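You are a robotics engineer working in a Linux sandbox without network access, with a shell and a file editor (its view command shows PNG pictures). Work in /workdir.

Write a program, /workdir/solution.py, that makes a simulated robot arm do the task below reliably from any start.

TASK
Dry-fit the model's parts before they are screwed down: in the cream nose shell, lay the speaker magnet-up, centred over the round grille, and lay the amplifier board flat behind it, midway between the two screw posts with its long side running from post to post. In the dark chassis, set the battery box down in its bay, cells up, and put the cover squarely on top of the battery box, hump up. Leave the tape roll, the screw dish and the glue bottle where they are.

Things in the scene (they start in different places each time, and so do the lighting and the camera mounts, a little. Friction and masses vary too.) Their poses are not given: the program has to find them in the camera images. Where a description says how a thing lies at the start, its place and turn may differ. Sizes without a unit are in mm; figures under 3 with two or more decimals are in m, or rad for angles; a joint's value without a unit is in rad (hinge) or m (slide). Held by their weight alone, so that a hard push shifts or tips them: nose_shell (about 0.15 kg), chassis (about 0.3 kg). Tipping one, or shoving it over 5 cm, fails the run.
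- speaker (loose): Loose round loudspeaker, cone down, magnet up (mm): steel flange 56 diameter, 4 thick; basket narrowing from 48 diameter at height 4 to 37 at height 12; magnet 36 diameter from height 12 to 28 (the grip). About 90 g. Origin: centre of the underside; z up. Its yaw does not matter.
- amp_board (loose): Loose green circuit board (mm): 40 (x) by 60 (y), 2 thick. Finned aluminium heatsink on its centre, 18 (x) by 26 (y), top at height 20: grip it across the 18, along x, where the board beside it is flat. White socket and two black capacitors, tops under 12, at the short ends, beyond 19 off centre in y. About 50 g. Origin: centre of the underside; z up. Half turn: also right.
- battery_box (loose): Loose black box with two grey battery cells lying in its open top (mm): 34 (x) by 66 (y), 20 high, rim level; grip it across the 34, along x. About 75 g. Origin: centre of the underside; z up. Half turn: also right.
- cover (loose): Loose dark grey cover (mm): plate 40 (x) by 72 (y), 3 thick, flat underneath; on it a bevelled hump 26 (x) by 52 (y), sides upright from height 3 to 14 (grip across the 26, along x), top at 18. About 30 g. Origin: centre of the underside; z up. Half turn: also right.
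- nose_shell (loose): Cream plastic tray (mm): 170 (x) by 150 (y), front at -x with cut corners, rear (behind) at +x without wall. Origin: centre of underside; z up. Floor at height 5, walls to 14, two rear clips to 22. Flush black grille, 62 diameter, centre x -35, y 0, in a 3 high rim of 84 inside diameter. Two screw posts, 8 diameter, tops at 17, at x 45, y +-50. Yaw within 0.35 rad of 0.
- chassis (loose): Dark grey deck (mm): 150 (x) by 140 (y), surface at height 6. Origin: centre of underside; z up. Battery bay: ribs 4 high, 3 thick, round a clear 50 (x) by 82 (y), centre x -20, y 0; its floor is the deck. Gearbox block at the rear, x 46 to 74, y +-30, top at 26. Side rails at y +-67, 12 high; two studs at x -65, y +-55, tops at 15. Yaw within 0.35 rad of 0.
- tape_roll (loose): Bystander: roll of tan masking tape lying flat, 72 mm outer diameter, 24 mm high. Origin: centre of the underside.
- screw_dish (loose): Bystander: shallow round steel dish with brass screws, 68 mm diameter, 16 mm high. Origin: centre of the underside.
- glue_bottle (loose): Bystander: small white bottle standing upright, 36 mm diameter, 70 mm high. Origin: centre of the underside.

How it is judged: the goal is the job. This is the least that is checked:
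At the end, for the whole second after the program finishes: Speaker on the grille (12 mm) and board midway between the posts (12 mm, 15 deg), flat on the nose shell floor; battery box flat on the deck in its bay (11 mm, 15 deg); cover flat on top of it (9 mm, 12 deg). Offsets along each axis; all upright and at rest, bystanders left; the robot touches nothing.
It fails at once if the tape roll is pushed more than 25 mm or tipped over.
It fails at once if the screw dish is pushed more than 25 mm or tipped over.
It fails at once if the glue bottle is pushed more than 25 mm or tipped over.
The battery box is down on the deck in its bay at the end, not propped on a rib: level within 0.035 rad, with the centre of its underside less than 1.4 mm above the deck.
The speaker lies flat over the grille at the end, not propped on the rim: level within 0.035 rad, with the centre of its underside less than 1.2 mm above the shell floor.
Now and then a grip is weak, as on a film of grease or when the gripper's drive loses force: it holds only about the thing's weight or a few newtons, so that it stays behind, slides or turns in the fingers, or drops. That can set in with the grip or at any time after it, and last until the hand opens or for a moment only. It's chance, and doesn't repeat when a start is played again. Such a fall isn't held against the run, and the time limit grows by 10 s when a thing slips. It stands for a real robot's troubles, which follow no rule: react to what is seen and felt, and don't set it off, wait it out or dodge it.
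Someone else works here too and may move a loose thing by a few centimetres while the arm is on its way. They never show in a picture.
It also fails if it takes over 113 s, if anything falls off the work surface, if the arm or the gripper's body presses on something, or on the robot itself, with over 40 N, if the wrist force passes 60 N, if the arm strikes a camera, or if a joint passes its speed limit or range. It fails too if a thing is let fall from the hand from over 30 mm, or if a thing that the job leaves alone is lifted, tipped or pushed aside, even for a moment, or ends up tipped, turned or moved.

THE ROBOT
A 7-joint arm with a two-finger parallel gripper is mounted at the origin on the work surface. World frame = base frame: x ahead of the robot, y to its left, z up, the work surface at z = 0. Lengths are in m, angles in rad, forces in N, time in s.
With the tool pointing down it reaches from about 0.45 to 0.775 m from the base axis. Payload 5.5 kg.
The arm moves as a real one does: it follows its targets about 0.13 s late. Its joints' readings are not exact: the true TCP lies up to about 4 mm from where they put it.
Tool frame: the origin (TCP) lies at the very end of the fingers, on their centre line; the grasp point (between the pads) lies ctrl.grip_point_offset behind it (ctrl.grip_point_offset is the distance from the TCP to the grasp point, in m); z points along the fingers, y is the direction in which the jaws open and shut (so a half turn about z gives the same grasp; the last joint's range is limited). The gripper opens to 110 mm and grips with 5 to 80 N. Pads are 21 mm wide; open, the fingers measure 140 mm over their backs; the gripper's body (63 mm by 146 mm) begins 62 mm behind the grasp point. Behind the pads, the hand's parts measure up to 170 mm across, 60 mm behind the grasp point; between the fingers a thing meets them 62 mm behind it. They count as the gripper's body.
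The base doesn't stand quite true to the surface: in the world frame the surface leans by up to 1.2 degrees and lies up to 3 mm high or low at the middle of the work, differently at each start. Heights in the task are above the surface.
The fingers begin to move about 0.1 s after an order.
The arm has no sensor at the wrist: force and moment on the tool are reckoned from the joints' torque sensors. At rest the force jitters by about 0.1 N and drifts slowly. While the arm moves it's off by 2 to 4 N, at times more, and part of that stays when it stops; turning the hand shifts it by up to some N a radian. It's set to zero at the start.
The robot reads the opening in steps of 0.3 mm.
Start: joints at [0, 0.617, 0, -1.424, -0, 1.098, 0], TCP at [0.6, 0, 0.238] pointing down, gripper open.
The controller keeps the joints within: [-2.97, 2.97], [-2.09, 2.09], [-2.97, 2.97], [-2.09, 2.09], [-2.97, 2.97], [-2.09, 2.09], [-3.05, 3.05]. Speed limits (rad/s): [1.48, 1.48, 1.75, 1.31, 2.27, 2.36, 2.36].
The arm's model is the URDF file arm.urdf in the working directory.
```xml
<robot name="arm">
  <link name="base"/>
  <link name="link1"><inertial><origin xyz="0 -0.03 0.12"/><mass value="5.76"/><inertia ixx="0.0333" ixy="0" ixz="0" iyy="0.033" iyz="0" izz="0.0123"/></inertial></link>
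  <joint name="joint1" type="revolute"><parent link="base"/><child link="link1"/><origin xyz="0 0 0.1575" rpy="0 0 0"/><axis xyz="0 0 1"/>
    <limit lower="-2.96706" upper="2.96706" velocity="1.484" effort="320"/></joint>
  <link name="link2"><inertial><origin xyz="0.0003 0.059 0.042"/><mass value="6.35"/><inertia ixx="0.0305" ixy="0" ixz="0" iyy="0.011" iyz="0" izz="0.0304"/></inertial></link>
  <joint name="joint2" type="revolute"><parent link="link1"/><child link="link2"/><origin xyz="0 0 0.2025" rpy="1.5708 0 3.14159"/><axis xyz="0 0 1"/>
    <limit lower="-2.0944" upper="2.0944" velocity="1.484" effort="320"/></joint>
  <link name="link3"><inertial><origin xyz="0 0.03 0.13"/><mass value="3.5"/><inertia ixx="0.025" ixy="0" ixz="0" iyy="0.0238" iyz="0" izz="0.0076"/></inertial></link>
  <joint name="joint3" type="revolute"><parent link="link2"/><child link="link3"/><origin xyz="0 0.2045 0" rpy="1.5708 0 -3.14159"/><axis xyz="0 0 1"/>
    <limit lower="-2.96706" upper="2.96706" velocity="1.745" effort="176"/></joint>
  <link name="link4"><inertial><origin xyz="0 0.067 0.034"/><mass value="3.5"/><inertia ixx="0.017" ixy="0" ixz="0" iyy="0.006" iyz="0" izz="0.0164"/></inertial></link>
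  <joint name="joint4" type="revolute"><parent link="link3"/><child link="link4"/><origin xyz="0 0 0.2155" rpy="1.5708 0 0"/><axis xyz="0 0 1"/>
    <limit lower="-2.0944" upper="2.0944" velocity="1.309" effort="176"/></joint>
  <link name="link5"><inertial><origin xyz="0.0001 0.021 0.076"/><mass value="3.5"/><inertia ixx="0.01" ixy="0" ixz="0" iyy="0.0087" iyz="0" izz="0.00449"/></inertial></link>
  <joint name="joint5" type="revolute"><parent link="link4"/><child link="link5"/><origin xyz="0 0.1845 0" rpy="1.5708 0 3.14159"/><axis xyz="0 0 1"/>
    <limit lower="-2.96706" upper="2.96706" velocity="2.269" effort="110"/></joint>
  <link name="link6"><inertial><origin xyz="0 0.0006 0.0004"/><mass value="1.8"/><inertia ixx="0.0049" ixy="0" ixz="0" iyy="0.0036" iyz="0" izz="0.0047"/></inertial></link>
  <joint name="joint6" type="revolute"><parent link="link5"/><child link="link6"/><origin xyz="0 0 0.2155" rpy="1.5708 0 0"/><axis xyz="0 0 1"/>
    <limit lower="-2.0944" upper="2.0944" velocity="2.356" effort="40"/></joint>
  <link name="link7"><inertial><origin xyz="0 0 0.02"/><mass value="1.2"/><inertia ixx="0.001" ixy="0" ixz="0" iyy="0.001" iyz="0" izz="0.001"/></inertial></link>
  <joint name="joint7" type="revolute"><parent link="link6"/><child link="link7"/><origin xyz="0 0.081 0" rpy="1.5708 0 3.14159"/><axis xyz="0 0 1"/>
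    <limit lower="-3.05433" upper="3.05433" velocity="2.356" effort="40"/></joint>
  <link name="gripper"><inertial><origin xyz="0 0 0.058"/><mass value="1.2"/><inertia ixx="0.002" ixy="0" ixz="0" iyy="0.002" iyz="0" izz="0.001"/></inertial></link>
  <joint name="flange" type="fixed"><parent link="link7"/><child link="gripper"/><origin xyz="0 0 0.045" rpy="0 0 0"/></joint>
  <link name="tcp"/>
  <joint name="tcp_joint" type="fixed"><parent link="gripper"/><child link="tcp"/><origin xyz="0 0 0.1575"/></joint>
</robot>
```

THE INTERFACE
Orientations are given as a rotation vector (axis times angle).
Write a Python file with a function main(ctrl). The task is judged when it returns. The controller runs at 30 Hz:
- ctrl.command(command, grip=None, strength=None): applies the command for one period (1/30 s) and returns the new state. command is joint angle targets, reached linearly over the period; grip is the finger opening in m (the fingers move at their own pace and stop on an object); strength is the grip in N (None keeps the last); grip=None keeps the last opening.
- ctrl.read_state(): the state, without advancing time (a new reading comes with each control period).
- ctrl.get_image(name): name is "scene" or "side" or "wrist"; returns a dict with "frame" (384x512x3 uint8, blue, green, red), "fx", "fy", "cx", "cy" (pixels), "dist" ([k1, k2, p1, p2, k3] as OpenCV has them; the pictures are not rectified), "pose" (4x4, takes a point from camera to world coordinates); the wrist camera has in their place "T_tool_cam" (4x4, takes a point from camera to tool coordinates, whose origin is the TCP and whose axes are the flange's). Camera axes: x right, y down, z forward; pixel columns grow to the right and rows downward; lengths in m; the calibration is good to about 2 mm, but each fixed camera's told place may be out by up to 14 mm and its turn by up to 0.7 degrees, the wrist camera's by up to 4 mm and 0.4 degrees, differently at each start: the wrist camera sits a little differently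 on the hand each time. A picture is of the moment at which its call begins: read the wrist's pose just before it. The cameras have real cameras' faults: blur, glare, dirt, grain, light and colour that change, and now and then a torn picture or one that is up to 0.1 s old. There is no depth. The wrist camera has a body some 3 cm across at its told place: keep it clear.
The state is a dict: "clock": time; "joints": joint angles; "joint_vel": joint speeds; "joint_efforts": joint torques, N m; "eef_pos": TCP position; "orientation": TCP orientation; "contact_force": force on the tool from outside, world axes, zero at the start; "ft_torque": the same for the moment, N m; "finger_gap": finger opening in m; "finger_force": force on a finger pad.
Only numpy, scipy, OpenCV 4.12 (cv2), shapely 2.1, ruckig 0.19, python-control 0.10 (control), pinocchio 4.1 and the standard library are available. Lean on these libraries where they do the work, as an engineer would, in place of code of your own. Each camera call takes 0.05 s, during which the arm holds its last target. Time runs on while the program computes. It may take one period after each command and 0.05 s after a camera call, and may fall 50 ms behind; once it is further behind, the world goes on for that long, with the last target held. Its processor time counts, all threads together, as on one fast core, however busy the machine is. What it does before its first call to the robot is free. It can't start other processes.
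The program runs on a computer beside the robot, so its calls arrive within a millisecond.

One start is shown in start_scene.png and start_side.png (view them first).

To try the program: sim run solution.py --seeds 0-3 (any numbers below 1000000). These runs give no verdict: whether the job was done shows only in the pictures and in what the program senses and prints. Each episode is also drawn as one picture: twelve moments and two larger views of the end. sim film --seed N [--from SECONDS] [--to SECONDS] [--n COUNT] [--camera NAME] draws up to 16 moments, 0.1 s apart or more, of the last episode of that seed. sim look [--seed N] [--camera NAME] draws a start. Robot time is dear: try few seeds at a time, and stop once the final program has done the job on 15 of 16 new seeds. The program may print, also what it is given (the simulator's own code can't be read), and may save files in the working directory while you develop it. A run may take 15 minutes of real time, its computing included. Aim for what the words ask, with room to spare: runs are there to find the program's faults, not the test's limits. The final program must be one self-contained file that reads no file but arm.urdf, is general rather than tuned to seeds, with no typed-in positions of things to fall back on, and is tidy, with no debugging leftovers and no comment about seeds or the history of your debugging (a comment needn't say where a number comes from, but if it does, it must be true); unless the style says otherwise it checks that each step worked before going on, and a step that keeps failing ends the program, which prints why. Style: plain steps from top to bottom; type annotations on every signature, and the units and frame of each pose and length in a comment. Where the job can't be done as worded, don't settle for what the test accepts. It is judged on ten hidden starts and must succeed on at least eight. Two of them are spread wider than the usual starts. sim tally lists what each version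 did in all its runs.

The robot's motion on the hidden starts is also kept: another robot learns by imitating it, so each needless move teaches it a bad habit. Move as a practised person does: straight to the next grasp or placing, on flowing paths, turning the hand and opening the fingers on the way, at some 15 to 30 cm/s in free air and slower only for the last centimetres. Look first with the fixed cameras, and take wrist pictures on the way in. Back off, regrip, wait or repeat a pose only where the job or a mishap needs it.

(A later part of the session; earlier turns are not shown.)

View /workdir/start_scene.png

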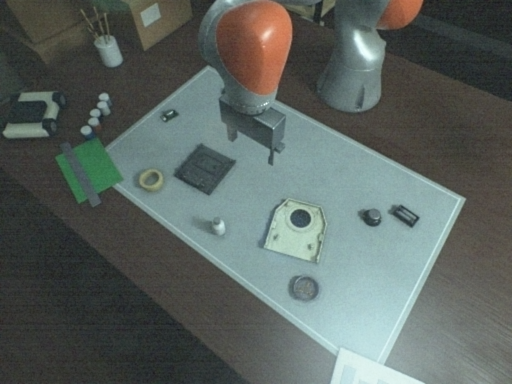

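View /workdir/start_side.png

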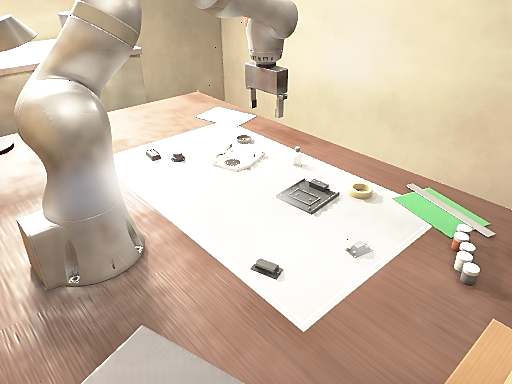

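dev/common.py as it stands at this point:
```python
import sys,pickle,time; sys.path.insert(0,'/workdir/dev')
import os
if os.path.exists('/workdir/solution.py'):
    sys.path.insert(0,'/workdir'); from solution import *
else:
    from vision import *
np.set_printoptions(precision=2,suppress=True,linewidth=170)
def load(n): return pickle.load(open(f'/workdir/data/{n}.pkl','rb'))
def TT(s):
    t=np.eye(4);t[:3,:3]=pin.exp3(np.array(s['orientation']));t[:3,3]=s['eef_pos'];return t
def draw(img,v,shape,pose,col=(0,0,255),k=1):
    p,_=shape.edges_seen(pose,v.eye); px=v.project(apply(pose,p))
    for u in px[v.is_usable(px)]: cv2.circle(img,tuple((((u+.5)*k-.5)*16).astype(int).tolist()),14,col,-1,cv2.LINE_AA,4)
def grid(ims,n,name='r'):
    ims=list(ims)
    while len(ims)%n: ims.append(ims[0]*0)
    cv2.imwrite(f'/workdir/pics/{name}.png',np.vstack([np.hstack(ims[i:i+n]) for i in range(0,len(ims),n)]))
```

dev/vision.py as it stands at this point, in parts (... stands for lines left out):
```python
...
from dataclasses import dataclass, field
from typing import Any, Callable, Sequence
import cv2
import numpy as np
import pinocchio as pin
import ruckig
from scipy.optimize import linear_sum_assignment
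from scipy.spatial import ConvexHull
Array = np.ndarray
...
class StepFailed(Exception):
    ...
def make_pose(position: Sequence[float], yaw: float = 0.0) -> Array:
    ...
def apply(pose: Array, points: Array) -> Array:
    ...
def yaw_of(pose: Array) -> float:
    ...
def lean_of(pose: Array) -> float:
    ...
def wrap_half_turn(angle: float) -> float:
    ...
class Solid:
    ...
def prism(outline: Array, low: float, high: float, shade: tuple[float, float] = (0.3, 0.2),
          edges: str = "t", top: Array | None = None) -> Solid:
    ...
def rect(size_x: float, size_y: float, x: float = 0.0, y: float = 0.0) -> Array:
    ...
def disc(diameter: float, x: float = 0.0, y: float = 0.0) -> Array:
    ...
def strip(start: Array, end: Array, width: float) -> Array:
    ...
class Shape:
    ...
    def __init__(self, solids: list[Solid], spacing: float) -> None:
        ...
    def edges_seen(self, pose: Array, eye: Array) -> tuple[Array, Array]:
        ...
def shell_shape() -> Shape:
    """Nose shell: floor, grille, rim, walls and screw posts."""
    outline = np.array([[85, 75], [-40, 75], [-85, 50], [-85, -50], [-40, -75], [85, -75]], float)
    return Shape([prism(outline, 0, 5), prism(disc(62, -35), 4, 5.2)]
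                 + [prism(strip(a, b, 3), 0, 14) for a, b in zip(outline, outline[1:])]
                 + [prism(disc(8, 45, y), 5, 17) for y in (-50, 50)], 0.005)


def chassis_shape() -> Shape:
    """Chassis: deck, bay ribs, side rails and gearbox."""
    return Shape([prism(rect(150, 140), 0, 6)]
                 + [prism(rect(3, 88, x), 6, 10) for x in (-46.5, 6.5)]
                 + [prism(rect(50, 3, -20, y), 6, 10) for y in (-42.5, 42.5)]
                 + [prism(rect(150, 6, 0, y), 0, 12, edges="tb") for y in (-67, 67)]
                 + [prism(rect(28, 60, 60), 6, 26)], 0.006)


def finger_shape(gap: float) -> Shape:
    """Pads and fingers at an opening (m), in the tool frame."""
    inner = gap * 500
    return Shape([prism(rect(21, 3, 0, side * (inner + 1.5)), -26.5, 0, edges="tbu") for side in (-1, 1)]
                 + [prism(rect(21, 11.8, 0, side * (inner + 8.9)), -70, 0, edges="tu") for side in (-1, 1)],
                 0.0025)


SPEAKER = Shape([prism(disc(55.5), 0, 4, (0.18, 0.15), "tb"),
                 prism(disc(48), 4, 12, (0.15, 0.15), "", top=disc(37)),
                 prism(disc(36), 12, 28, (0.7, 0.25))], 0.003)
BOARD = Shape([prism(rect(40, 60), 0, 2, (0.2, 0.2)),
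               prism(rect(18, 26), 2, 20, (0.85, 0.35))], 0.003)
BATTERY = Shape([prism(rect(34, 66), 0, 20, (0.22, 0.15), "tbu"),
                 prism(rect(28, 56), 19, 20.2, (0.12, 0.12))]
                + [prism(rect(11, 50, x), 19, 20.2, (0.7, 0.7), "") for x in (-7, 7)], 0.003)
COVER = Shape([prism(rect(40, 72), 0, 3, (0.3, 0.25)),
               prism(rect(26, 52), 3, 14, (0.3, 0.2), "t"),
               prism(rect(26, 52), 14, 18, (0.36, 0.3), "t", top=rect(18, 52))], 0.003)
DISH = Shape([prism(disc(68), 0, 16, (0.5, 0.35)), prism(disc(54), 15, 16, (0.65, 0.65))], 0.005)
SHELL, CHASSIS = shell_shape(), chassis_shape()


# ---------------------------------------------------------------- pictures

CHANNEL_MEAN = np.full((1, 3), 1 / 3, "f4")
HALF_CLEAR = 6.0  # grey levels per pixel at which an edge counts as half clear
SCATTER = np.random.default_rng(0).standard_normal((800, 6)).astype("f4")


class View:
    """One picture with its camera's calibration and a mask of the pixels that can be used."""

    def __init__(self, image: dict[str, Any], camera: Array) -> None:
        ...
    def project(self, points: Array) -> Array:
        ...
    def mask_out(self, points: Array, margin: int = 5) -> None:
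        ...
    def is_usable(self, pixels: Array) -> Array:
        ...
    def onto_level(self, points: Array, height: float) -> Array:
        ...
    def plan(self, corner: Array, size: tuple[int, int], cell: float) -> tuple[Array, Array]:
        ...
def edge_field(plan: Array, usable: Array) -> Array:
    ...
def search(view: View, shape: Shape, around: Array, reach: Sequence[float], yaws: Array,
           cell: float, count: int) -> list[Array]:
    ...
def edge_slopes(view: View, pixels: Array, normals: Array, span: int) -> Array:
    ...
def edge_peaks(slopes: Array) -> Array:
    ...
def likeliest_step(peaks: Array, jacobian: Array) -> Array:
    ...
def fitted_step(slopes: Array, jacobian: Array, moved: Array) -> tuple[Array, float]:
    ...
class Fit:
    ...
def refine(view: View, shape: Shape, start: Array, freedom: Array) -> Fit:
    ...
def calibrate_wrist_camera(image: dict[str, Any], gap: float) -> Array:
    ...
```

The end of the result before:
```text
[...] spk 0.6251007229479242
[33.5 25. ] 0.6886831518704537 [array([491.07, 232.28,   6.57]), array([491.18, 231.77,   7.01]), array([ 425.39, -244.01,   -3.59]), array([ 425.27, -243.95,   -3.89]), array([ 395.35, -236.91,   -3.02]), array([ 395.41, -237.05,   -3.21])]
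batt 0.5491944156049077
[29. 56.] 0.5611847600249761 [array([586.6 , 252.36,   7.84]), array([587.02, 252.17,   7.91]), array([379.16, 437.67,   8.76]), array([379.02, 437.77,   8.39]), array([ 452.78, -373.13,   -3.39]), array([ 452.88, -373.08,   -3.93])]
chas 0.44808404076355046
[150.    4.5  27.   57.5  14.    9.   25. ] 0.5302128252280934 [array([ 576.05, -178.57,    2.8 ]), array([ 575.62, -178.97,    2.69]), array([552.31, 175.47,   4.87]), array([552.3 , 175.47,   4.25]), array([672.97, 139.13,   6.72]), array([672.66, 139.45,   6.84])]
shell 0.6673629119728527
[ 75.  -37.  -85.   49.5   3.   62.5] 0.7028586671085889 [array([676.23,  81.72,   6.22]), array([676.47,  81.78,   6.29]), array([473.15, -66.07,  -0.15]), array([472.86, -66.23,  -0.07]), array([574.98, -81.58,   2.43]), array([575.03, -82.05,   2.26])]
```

```bash
cd /workdir; export OMP_NUM_THREADS=1 OPENBLAS_NUM_THREADS=1; python3 - <<'E'
s=open('dev/vision.py').read()
s=s.replace('[-40, 75], [-85, 50], [-85, -50], [-40, -75]','[-37, 75], [-85, 49.5], [-85, -49.5], [-37, -75]')
s=s.replace('''prism(rect(150, 6, 0, y), 0, 12, edges="tb") for y in (-67, 67)]
                 + [prism(rect(28, 60, 60), 6, 26)], 0.006)''','''prism(rect(14, 9.5, -20, y), 6, 6.4) for y in (-25, 25)]
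                 + [prism(rect(150, 4.5, 0, y), 0, 12) for y in (-67, 67)]
                 + [prism(rect(27, 58, 60), 6, 26)], 0.006)''').replace('deck, bay ribs, side','deck, bay ribs, the two patches in the bay, side')
s=s.replace('prism(disc(36), 12, 28, (0.7, 0.25))','prism(disc(36), 12, 25, (0.25, 0.25), ""),\n                 prism(disc(33.5), 25, 28, (0.7, 0.25))').replace('55.5','55.7')
s=s.replace('rect(28, 56)','rect(29, 56)')
s=s.replace('''prism(rect(26, 52), 3, 14, (0.3, 0.2), "t"),
               prism(rect(26, 52), 14, 18, (0.36, 0.3), "t", top=rect(18, 52))''','''prism(rect(26, 51), 3, 12, (0.3, 0.2)),
               prism(rect(26, 51), 12, 18, (0.36, 0.3), top=rect(18.5, 50))''')
s=s.replace('HALF_CLEAR = 6.0','HALF_CLEAR = 8.0')
s+='''

def portrait(view: View, shape: Shape, pose: Array, corner: Array, size: int, cell: float) -> Array:
    """How a shape would look on the mat in a square plan (see View.plan) of the picture."""
    canvas = np.full((2 * size, 2 * size), 200, np.uint8)
    for solid in shape.solids:
        flat = view.onto_level(apply(pose, np.vstack([solid.top, solid.bottom])), corner[2])
        pixels = ((flat - corner[:2]) / cell * 2 * 16).astype(np.int32)
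        cv2.fillConvexPoly(canvas, cv2.convexHull(pixels), 200 * solid.shade[1], shift=4)
        cv2.fillConvexPoly(canvas, pixels[:len(solid.top)], 200 * solid.shade[0], shift=4)
    return cv2.GaussianBlur(cv2.pyrDown(canvas).astype("f4"), (0, 0), 0.8)


def likeness(view: View, shapes: Sequence[Shape], spot: Array) -> list[tuple[float, Array]]:
    """For each shape, how much the picture round a spot (m, world) resembles it (-1..1), and at what pose."""
    cell, half, slack = 0.002, 23, 6
    corner = spot + [-half * cell, -half * cell, 0.01]
    size = 2 * half + 1
    plan, _ = view.plan(corner - [slack * cell, slack * cell, 0], (size + 2 * slack,) * 2, cell)
    grey = cv2.GaussianBlur(cv2.transform(plan, CHANNEL_MEAN), (0, 0), 0.7)
    results = []
    for shape in shapes:
        tries = []
        for yaw in ([0.0] if shape in (SPEAKER, DISH) else np.arange(12) * np.pi / 12):
            template = portrait(view, shape, make_pose(spot, yaw), corner, size, cell)
            _, score, _, at = cv2.minMaxLoc(cv2.matchTemplate(grey, template, cv2.TM_CCOEFF_NORMED))
            tries.append((score, make_pose(spot + np.r_[(np.array(at) - slack) * cell, 0], yaw)))
        results.append(max(tries, key=lambda result: result[0]))
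    return results


def dark_spots(view: View) -> list[Array]:
    """Centres (m, world) of the part-sized dark patches within the arm's reach, darkest first."""
    cell, corner = 0.005, np.array([0.1, -0.7, 0.01])
    plan, usable = view.plan(corner, (150, 280), cell)
    grey = cv2.GaussianBlur(cv2.transform(plan, CHANNEL_MEAN), (0, 0), 0.8)
    mat = cv2.morphologyEx(grey, cv2.MORPH_CLOSE, cv2.getStructuringElement(cv2.MORPH_ELLIPSE, (17, 17)))
    darkness = cv2.GaussianBlur((1 - grey / (mat + 1)) * usable, (0, 0), 3.5)
    peaks = (darkness >= cv2.dilate(darkness, np.ones((9, 9), np.uint8))) & (darkness > 0.1)
    rows, columns = np.nonzero(peaks & (cv2.erode(usable, np.ones((5, 5), np.uint8)) > 0))
    order = np.argsort(-darkness[rows, columns])
    spots = np.c_[corner[:2] + np.c_[columns, rows][order] * cell, np.zeros(len(order))]
    return [spot for spot in spots if 0.40 < np.hypot(spot[0], spot[1]) < 0.775]
'''
open('dev/vision.py','w').write(s)
E
cat > dev/t_s.py <<'E'
from common import *
model=pin.buildModelFromUrdf('arm.urdf'); data=model.createData()
BALL=np.array([[x,y,z] for x in(-1,0,1) for y in(-1,0,1) for z in(-1,0,1) if (x,y,z)!=(0,0,0)],float); BALL/=np.linalg.norm(BALL,axis=1,keepdims=True)
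def mask(v,s):
    pin.forwardKinematics(model,data,s['joints']); P=[np.zeros(3)]+[data.oMi[i].translation.copy() for i in (2,4,6,7)]
    for a,b,r in zip(P,P[1:],(.12,.1,.095,.07)): v.mask_out(np.vstack([a+r*BALL,b+r*BALL]),1)
    T=TT(s); h=prism(rect(63,150),-160,-72); v.mask_out(apply(T,np.vstack([h.top,h.bottom])),2)
    v.mask_out(apply(T,np.array([-.083,0,-.145])+.025*BALL),1)
    for so in finger_shape(s['finger_gap']).solids: v.mask_out(apply(T,np.vstack([so.top,so.bottom])),2)
SH=[SPEAKER,BOARD,BATTERY,COVER,DISH]; nm=['spk','board','batt','cover','dish']
ims={'scene':[],'side':[]}
for i in range(20):
    d=load(f's{i}')
    for cam in ims:
        im=d[cam][0]; v=View(im,im['pose']); mask(v,d['state']); t=time.time()
        g=cv2.resize(im['frame']//np.where(v.usable>0,1,2).astype('u1')[...,None],None,fx=1.5,fy=1.5)
        if cam=='scene':
            tr=[search(v,sh,np.array([.6,0,0]),(.2,.35),np.arange(-.36,.37,.09),.003,1)[0] for sh in(SHELL,CHASSIS)]
        t1=time.time()
        for sh,p in zip((SHELL,CHASSIS),tr):
            draw(g,v,sh,p,k=1.5); v.mask_out(apply(p,sh.corners),1)
        out=[]
        for sp in dark_spots(v):
            L=likeness(v,SH,sp); sc=np.array([l[0] for l in L]); k=sc.argmax(); o=np.sort(sc)
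            out.append(f'{nm[k]} {o[-1]:.2f}/{o[-2]:.2f}'+(f' ({sp[0]:.2f},{sp[1]:.2f})' if 1 else ''))
            if o[-1]>.6: cv2.putText(g,nm[k],tuple((v.project(sp)*1.5+[-15,-14]).astype(int).tolist()),0,.5,(255,0,0),1)
        print(i,cam,'%.0f+%.0f'%((t1-t)*1e3,(time.time()-t1)*1e3),' | '.join(out)); ims[cam].append(g[70:510,130:720])
grid(ims['scene'][:12],3);grid(ims['scene'][12:],3,'r2')
E
python3 dev/t_s.py
```

View /workdir/pics/r.png

View /workdir/pics/r2.png

```text
0 scene 130+154 spk 0.88/0.84 (0.48,0.23) | cover 0.97/0.87 (0.58,-0.32) | cover 0.79/0.78 (0.58,0.24) | batt 0.48/0.41 (0.29,-0.55) | cover 0.45/0.44 (0.33,-0.59) | batt 0.45/0.39 (0.43,-0.54) | batt 0.41/0.34 (0.10,-0.70) | cover 0.58/0.47 (0.22,0.57)
0 side 3+107 spk 0.94/0.81 (0.47,0.22) | cover 0.94/0.86 (0.56,-0.34) | spk 0.80/0.72 (0.56,0.22) | board 0.86/0.84 (0.37,-0.25) | batt 0.40/0.30 (0.76,-0.04) | cover 0.70/0.69 (0.70,-0.28)
1 scene 125+85 batt 0.90/0.71 (0.57,-0.31) | board 0.85/0.83 (0.48,0.38) | spk 0.90/0.79 (0.57,0.44) | cover 0.48/0.47 (0.74,-0.03)
1 side 2+178 spk 0.91/0.81 (0.53,0.40) | batt 0.80/0.73 (0.53,-0.35) | cover 0.93/0.89 (0.33,-0.29) | board 0.80/0.78 (0.71,0.29) | batt 0.67/0.61 (0.72,-0.08) | board 0.82/0.81 (0.45,0.34) | batt 0.35/0.33 (0.47,-0.20) | batt 0.44/0.31 (0.59,0.07) | batt 0.33/0.24 (0.67,0.06) | board 0.30/0.30 (0.27,-0.70)
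2 scene 122+101 spk 0.91/0.83 (0.61,0.35) | batt 0.90/0.84 (0.46,0.30) | board 0.86/0.85 (0.56,-0.28) | batt 0.57/0.54 (0.74,0.03) | batt 0.37/0.28 (0.46,-0.17)
2 side 2+100 spk 0.95/0.81 (0.62,0.37) | cover 0.87/0.83 (0.41,-0.34) | board 0.89/0.83 (0.55,-0.31) | batt 0.59/0.54 (0.75,0.01) | batt 0.81/0.70 (0.48,0.31)
3 scene 117+118 cover 0.94/0.87 (0.49,0.29) | spk 0.90/0.82 (0.39,0.24) | batt 0.77/0.64 (0.49,-0.38) | board 0.65/0.63 (0.43,-0.33) | dish 0.82/0.68 (0.73,0.00) | batt 0.43/0.41 (0.20,0.46)
3 side 3+106 spk 0.88/0.82 (0.35,0.20) | spk 0.85/0.85 (0.46,0.25) | cover 0.79/0.73 (0.72,-0.00) | board 0.91/0.82 (0.39,-0.36) | spk 0.69/0.65 (0.44,-0.43)
4 scene 107+138 cover 0.94/0.86 (0.47,0.34) | spk 0.92/0.82 (0.54,-0.30) | board 0.88/0.87 (0.42,-0.40) | batt 0.78/0.73 (0.51,0.44) | dish 0.85/0.67 (0.71,-0.00) | batt 0.55/0.52 (0.69,0.32) | cover 0.48/0.42 (0.71,0.29)
4 side 3+139 spk 0.92/0.83 (0.53,-0.31) | batt 0.87/0.65 (0.50,0.43) | cover 0.82/0.79 (0.47,0.33) | board 0.78/0.74 (0.72,0.00) | board 0.85/0.78 (0.41,-0.41) | batt 0.65/0.63 (0.68,0.28) | cover 0.74/0.67 (0.70,-0.27)
5 scene 116+245 cover 0.96/0.86 (0.65,0.29) | batt 0.88/0.76 (0.38,0.42) | dish 0.89/0.72 (0.74,0.06) | cover 0.49/0.45 (0.46,-0.07) | cover 0.44/0.42 (0.23,-0.59) | batt 0.45/0.38 (0.72,0.24) | batt 0.46/0.41 (0.30,-0.56) | batt 0.45/0.44 (0.17,-0.65) | spk 0.51/0.50 (0.35,-0.64) | batt 0.39/0.38 (0.14,-0.70) | spk 0.60/0.60 (0.70,-0.31) | cover 0.50/0.48 (0.29,0.56) | batt 0.44/0.37 (0.46,-0.55) | cover 0.42/0.37 (0.14,0.47)
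5 side 3+265 batt 0.83/0.68 (0.38,0.45) | board 0.75/0.74 (0.65,0.31) | board 0.88/0.86 (0.42,-0.24) | batt 0.70/0.57 (0.71,0.24) | board 0.90/0.81 (0.30,-0.36) | board 0.71/0.58 (0.77,0.10) | batt 0.50/0.40 (0.72,0.06) | board 0.64/0.64 (0.49,-0.14) | batt 0.52/0.52 (0.45,-0.14) | cover 0.76/0.74 (0.70,-0.28) | cover 0.58/0.48 (0.17,-0.48) | board 0.56/0.49 (0.53,0.01) | cover 0.59/0.48 (0.17,-0.38) | board 0.46/0.42 (0.47,0.02) | cover 0.48/0.45 (0.42,0.01)
6 scene 116+143 batt 0.91/0.82 (0.49,-0.32) | board 0.77/0.76 (0.46,0.42) | board 0.62/0.58 (0.51,0.48) | dish 0.58/0.55 (0.71,0.03) | batt 0.54/0.50 (0.76,0.02) | batt 0.50/0.48 (0.45,0.55) | batt 0.44/0.41 (0.19,0.51)
6 side 2+113 spk 0.80/0.70 (0.46,0.45) | cover 0.84/0.80 (0.39,-0.22) | batt 0.92/0.63 (0.48,-0.31) | cover 0.78/0.77 (0.74,0.05) | cover 0.39/0.34 (0.21,-0.53) | cover 0.56/0.47 (0.17,-0.46)
7 scene 116+84 cover 0.93/0.84 (0.57,0.26) | board 0.90/0.86 (0.34,0.44) | batt 0.87/0.78 (0.45,-0.34) | cover 0.52/0.48 (0.76,-0.02)
7 side 2+101 cover 0.93/0.89 (0.57,0.27) | spk 0.96/0.83 (0.38,-0.24) | board 0.68/0.68 (0.43,-0.39) | board 0.81/0.74 (0.34,0.45) | batt 0.52/0.50 (0.76,-0.04)
8 scene 104+100 spk 0.91/0.86 (0.36,0.30) | cover 0.97/0.87 (0.57,-0.31) | batt 0.90/0.80 (0.41,-0.43) | board 0.88/0.83 (0.59,0.40) | dish 0.64/0.51 (0.75,-0.03)
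8 side 2+128 spk 0.92/0.81 (0.32,0.27) | cover 0.95/0.86 (0.54,-0.34) | batt 0.86/0.71 (0.37,-0.45) | cover 0.77/0.72 (0.73,-0.05) | cover 0.74/0.67 (0.54,0.35) | cover 0.74/0.73 (0.69,0.24)
9 scene 113+118 spk 0.92/0.85 (0.41,0.28) | board 0.85/0.83 (0.50,-0.27) | batt 0.89/0.84 (0.58,0.42) | batt 0.52/0.50 (0.74,0.04) | spk 0.62/0.60 (0.66,-0.32) | batt 0.52/0.45 (0.67,-0.24)
9 side 2+193 board 0.87/0.86 (0.38,0.27) | board 0.89/0.78 (0.47,-0.29) | batt 0.56/0.48 (0.70,0.00) | cover 0.70/0.68 (0.74,0.04) | cover 0.94/0.85 (0.38,-0.32) | batt 0.80/0.73 (0.54,0.38) | batt 0.63/0.55 (0.68,0.29) | cover 0.75/0.70 (0.65,-0.29) | board 0.58/0.58 (0.72,-0.23) | batt 0.33/0.27 (0.42,0.53)
10 scene 113+86 cover 0.94/0.86 (0.48,0.33) | spk 0.95/0.86 (0.52,-0.25) | batt 0.86/0.76 (0.58,-0.35) | board 0.88/0.82 (0.59,0.36)
10 side 3+117 cover 0.92/0.87 (0.47,0.35) | spk 0.93/0.80 (0.50,-0.26) | board 0.89/0.82 (0.58,0.39) | batt 0.67/0.63 (0.56,-0.38) | batt 0.76/0.75 (0.72,0.25) | batt 0.47/0.42 (0.42,0.59)
11 scene 115+93 cover 0.96/0.86 (0.34,0.26) | spk 0.89/0.86 (0.44,0.22) | spk 0.88/0.87 (0.50,-0.31) | board 0.57/0.55 (0.68,-0.26) | dish 0.82/0.63 (0.74,0.02)
11 side 3+190 batt 0.77/0.69 (0.38,-0.24) | board 0.89/0.82 (0.49,-0.30) | spk 0.76/0.75 (0.77,0.05) | spk 0.77/0.77 (0.72,-0.22) | batt 0.57/0.47 (0.69,-0.26) | spk 0.87/0.85 (0.44,0.24) | board 0.65/0.61 (0.72,0.18) | cover 0.43/0.36 (0.19,-0.52) | cover 0.55/0.50 (0.28,-0.58) | board 0.61/0.55 (0.34,0.25)
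12 scene 116+77 spk 0.90/0.80 (0.44,0.40) | batt 0.84/0.72 (0.44,-0.35) | cover 0.79/0.74 (0.53,-0.22) | board 0.85/0.78 (0.56,0.34)
12 side 3+124 spk 0.89/0.82 (0.38,0.40) | batt 0.86/0.72 (0.41,-0.34) | board 0.83/0.78 (0.51,0.33) | batt 0.53/0.49 (0.69,-0.29) | batt 0.58/0.57 (0.71,0.30) | board 0.72/0.67 (0.47,-0.23) | batt 0.47/0.38 (0.44,0.16)
13 scene 108+88 cover 0.97/0.87 (0.57,-0.28) | spk 0.93/0.86 (0.34,0.27) | board 0.91/0.86 (0.46,0.38) | batt 0.60/0.55 (0.71,0.03) | spk 0.59/0.55 (0.67,-0.31)
13 side 2+118 spk 0.84/0.82 (0.33,0.26) | cover 0.92/0.89 (0.55,-0.30) | batt 0.61/0.55 (0.69,-0.00) | board 0.71/0.69 (0.72,0.04) | batt 0.72/0.67 (0.34,-0.27) | board 0.84/0.73 (0.45,0.36) | cover 0.78/0.76 (0.66,-0.30)
14 scene 107+181 cover 0.98/0.87 (0.62,-0.26) | spk 0.94/0.86 (0.52,0.43) | batt 0.90/0.86 (0.58,0.35) | spk 0.68/0.68 (0.68,0.27) | board 0.44/0.39 (0.27,-0.59) | batt 0.09/-0.07 (0.24,-0.70) | batt 0.32/0.18 (0.18,-0.70) | batt 0.17/0.01 (0.33,-0.70) | batt 0.23/0.20 (0.10,0.44) | batt 0.43/0.34 (0.35,-0.54) | cover 0.50/0.48 (0.45,0.57)
14 side 3+109 spk 0.90/0.82 (0.47,0.39) | batt 0.87/0.73 (0.55,0.31) | cover 0.89/0.84 (0.59,-0.30) | batt 0.56/0.45 (0.72,-0.25) | board 0.81/0.71 (0.32,-0.40) | batt 0.78/0.77 (0.68,0.27)
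15 scene 109+130 batt 0.94/0.85 (0.44,0.42) | board 0.87/0.86 (0.59,-0.34) | spk 0.90/0.84 (0.51,0.29) | cover 0.79/0.73 (0.39,-0.36) | dish 0.83/0.71 (0.73,-0.00) | board 0.70/0.70 (0.68,-0.28) | cover 0.61/0.59 (0.71,0.21) | batt 0.47/0.46 (0.10,-0.70)
15 side 2+167 spk 0.91/0.81 (0.48,0.26) | batt 0.78/0.75 (0.43,0.39) | board 0.87/0.83 (0.34,-0.40) | batt 0.59/0.54 (0.64,-0.32) | board 0.77/0.73 (0.68,-0.28) | board 0.85/0.82 (0.56,-0.38) | batt 0.50/0.45 (0.70,-0.05) | batt 0.60/0.48 (0.42,-0.26) | board 0.61/0.54 (0.74,-0.01) | batt 0.44/0.32 (0.49,-0.27)
16 scene 109+93 spk 0.86/0.74 (0.44,-0.35) | spk 0.83/0.81 (0.40,-0.41) | batt 0.92/0.85 (0.40,0.32) | cover 0.95/0.88 (0.48,0.43) | batt 0.60/0.59 (0.68,0.32)
16 side 2+142 batt 0.90/0.71 (0.38,0.30) | cover 0.90/0.83 (0.46,0.42) | spk 0.82/0.81 (0.43,-0.39) | batt 0.71/0.64 (0.68,0.32) | board 0.74/0.70 (0.39,-0.45) | cover 0.61/0.50 (0.19,-0.37) | cover 0.46/0.41 (0.10,-0.54) | cover 0.55/0.50 (0.19,-0.47)
17 scene 116+98 cover 0.93/0.86 (0.47,-0.40) | spk 0.94/0.85 (0.40,0.37) | batt 0.85/0.76 (0.41,-0.38) | board 0.91/0.79 (0.57,0.45) | cover 0.85/0.78 (0.14,0.55)
17 side 3+130 spk 0.90/0.81 (0.36,0.36) | cover 0.94/0.83 (0.43,-0.43) | board 0.90/0.81 (0.55,0.44) | spk 0.68/0.67 (0.34,-0.43) | batt 0.42/0.35 (0.77,-0.05) | cover 0.26/0.24 (0.10,-0.49) | board 0.32/0.32 (0.10,-0.44)
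18 scene 110+93 spk 0.89/0.80 (0.49,0.44) | batt 0.79/0.66 (0.68,-0.21) | spk 0.72/0.70 (0.45,0.39) | cover 0.44/0.42 (0.71,0.30) | batt 0.43/0.40 (0.23,-0.70)
18 side 3+135 spk 0.86/0.83 (0.48,0.47) | batt 0.72/0.70 (0.65,-0.24) | board 0.68/0.68 (0.43,0.40) | batt 0.61/0.52 (0.77,-0.01) | cover 0.90/0.85 (0.34,-0.36) | batt 0.75/0.73 (0.72,-0.14) | board 0.46/0.43 (0.61,0.26)
19 scene 112+131 cover 0.98/0.88 (0.32,0.32) | spk 0.95/0.87 (0.44,-0.32) | batt 0.89/0.75 (0.56,-0.44) | board 0.90/0.83 (0.55,0.42) | dish 0.85/0.74 (0.72,0.28) | board 0.47/0.46 (0.77,0.05) | batt 0.44/0.40 (0.17,0.47)
19 side 3+83 spk 0.95/0.85 (0.43,-0.34) | board 0.78/0.78 (0.55,0.42) | batt 0.73/0.65 (0.53,-0.48) | cover 0.74/0.72 (0.32,0.30)
```

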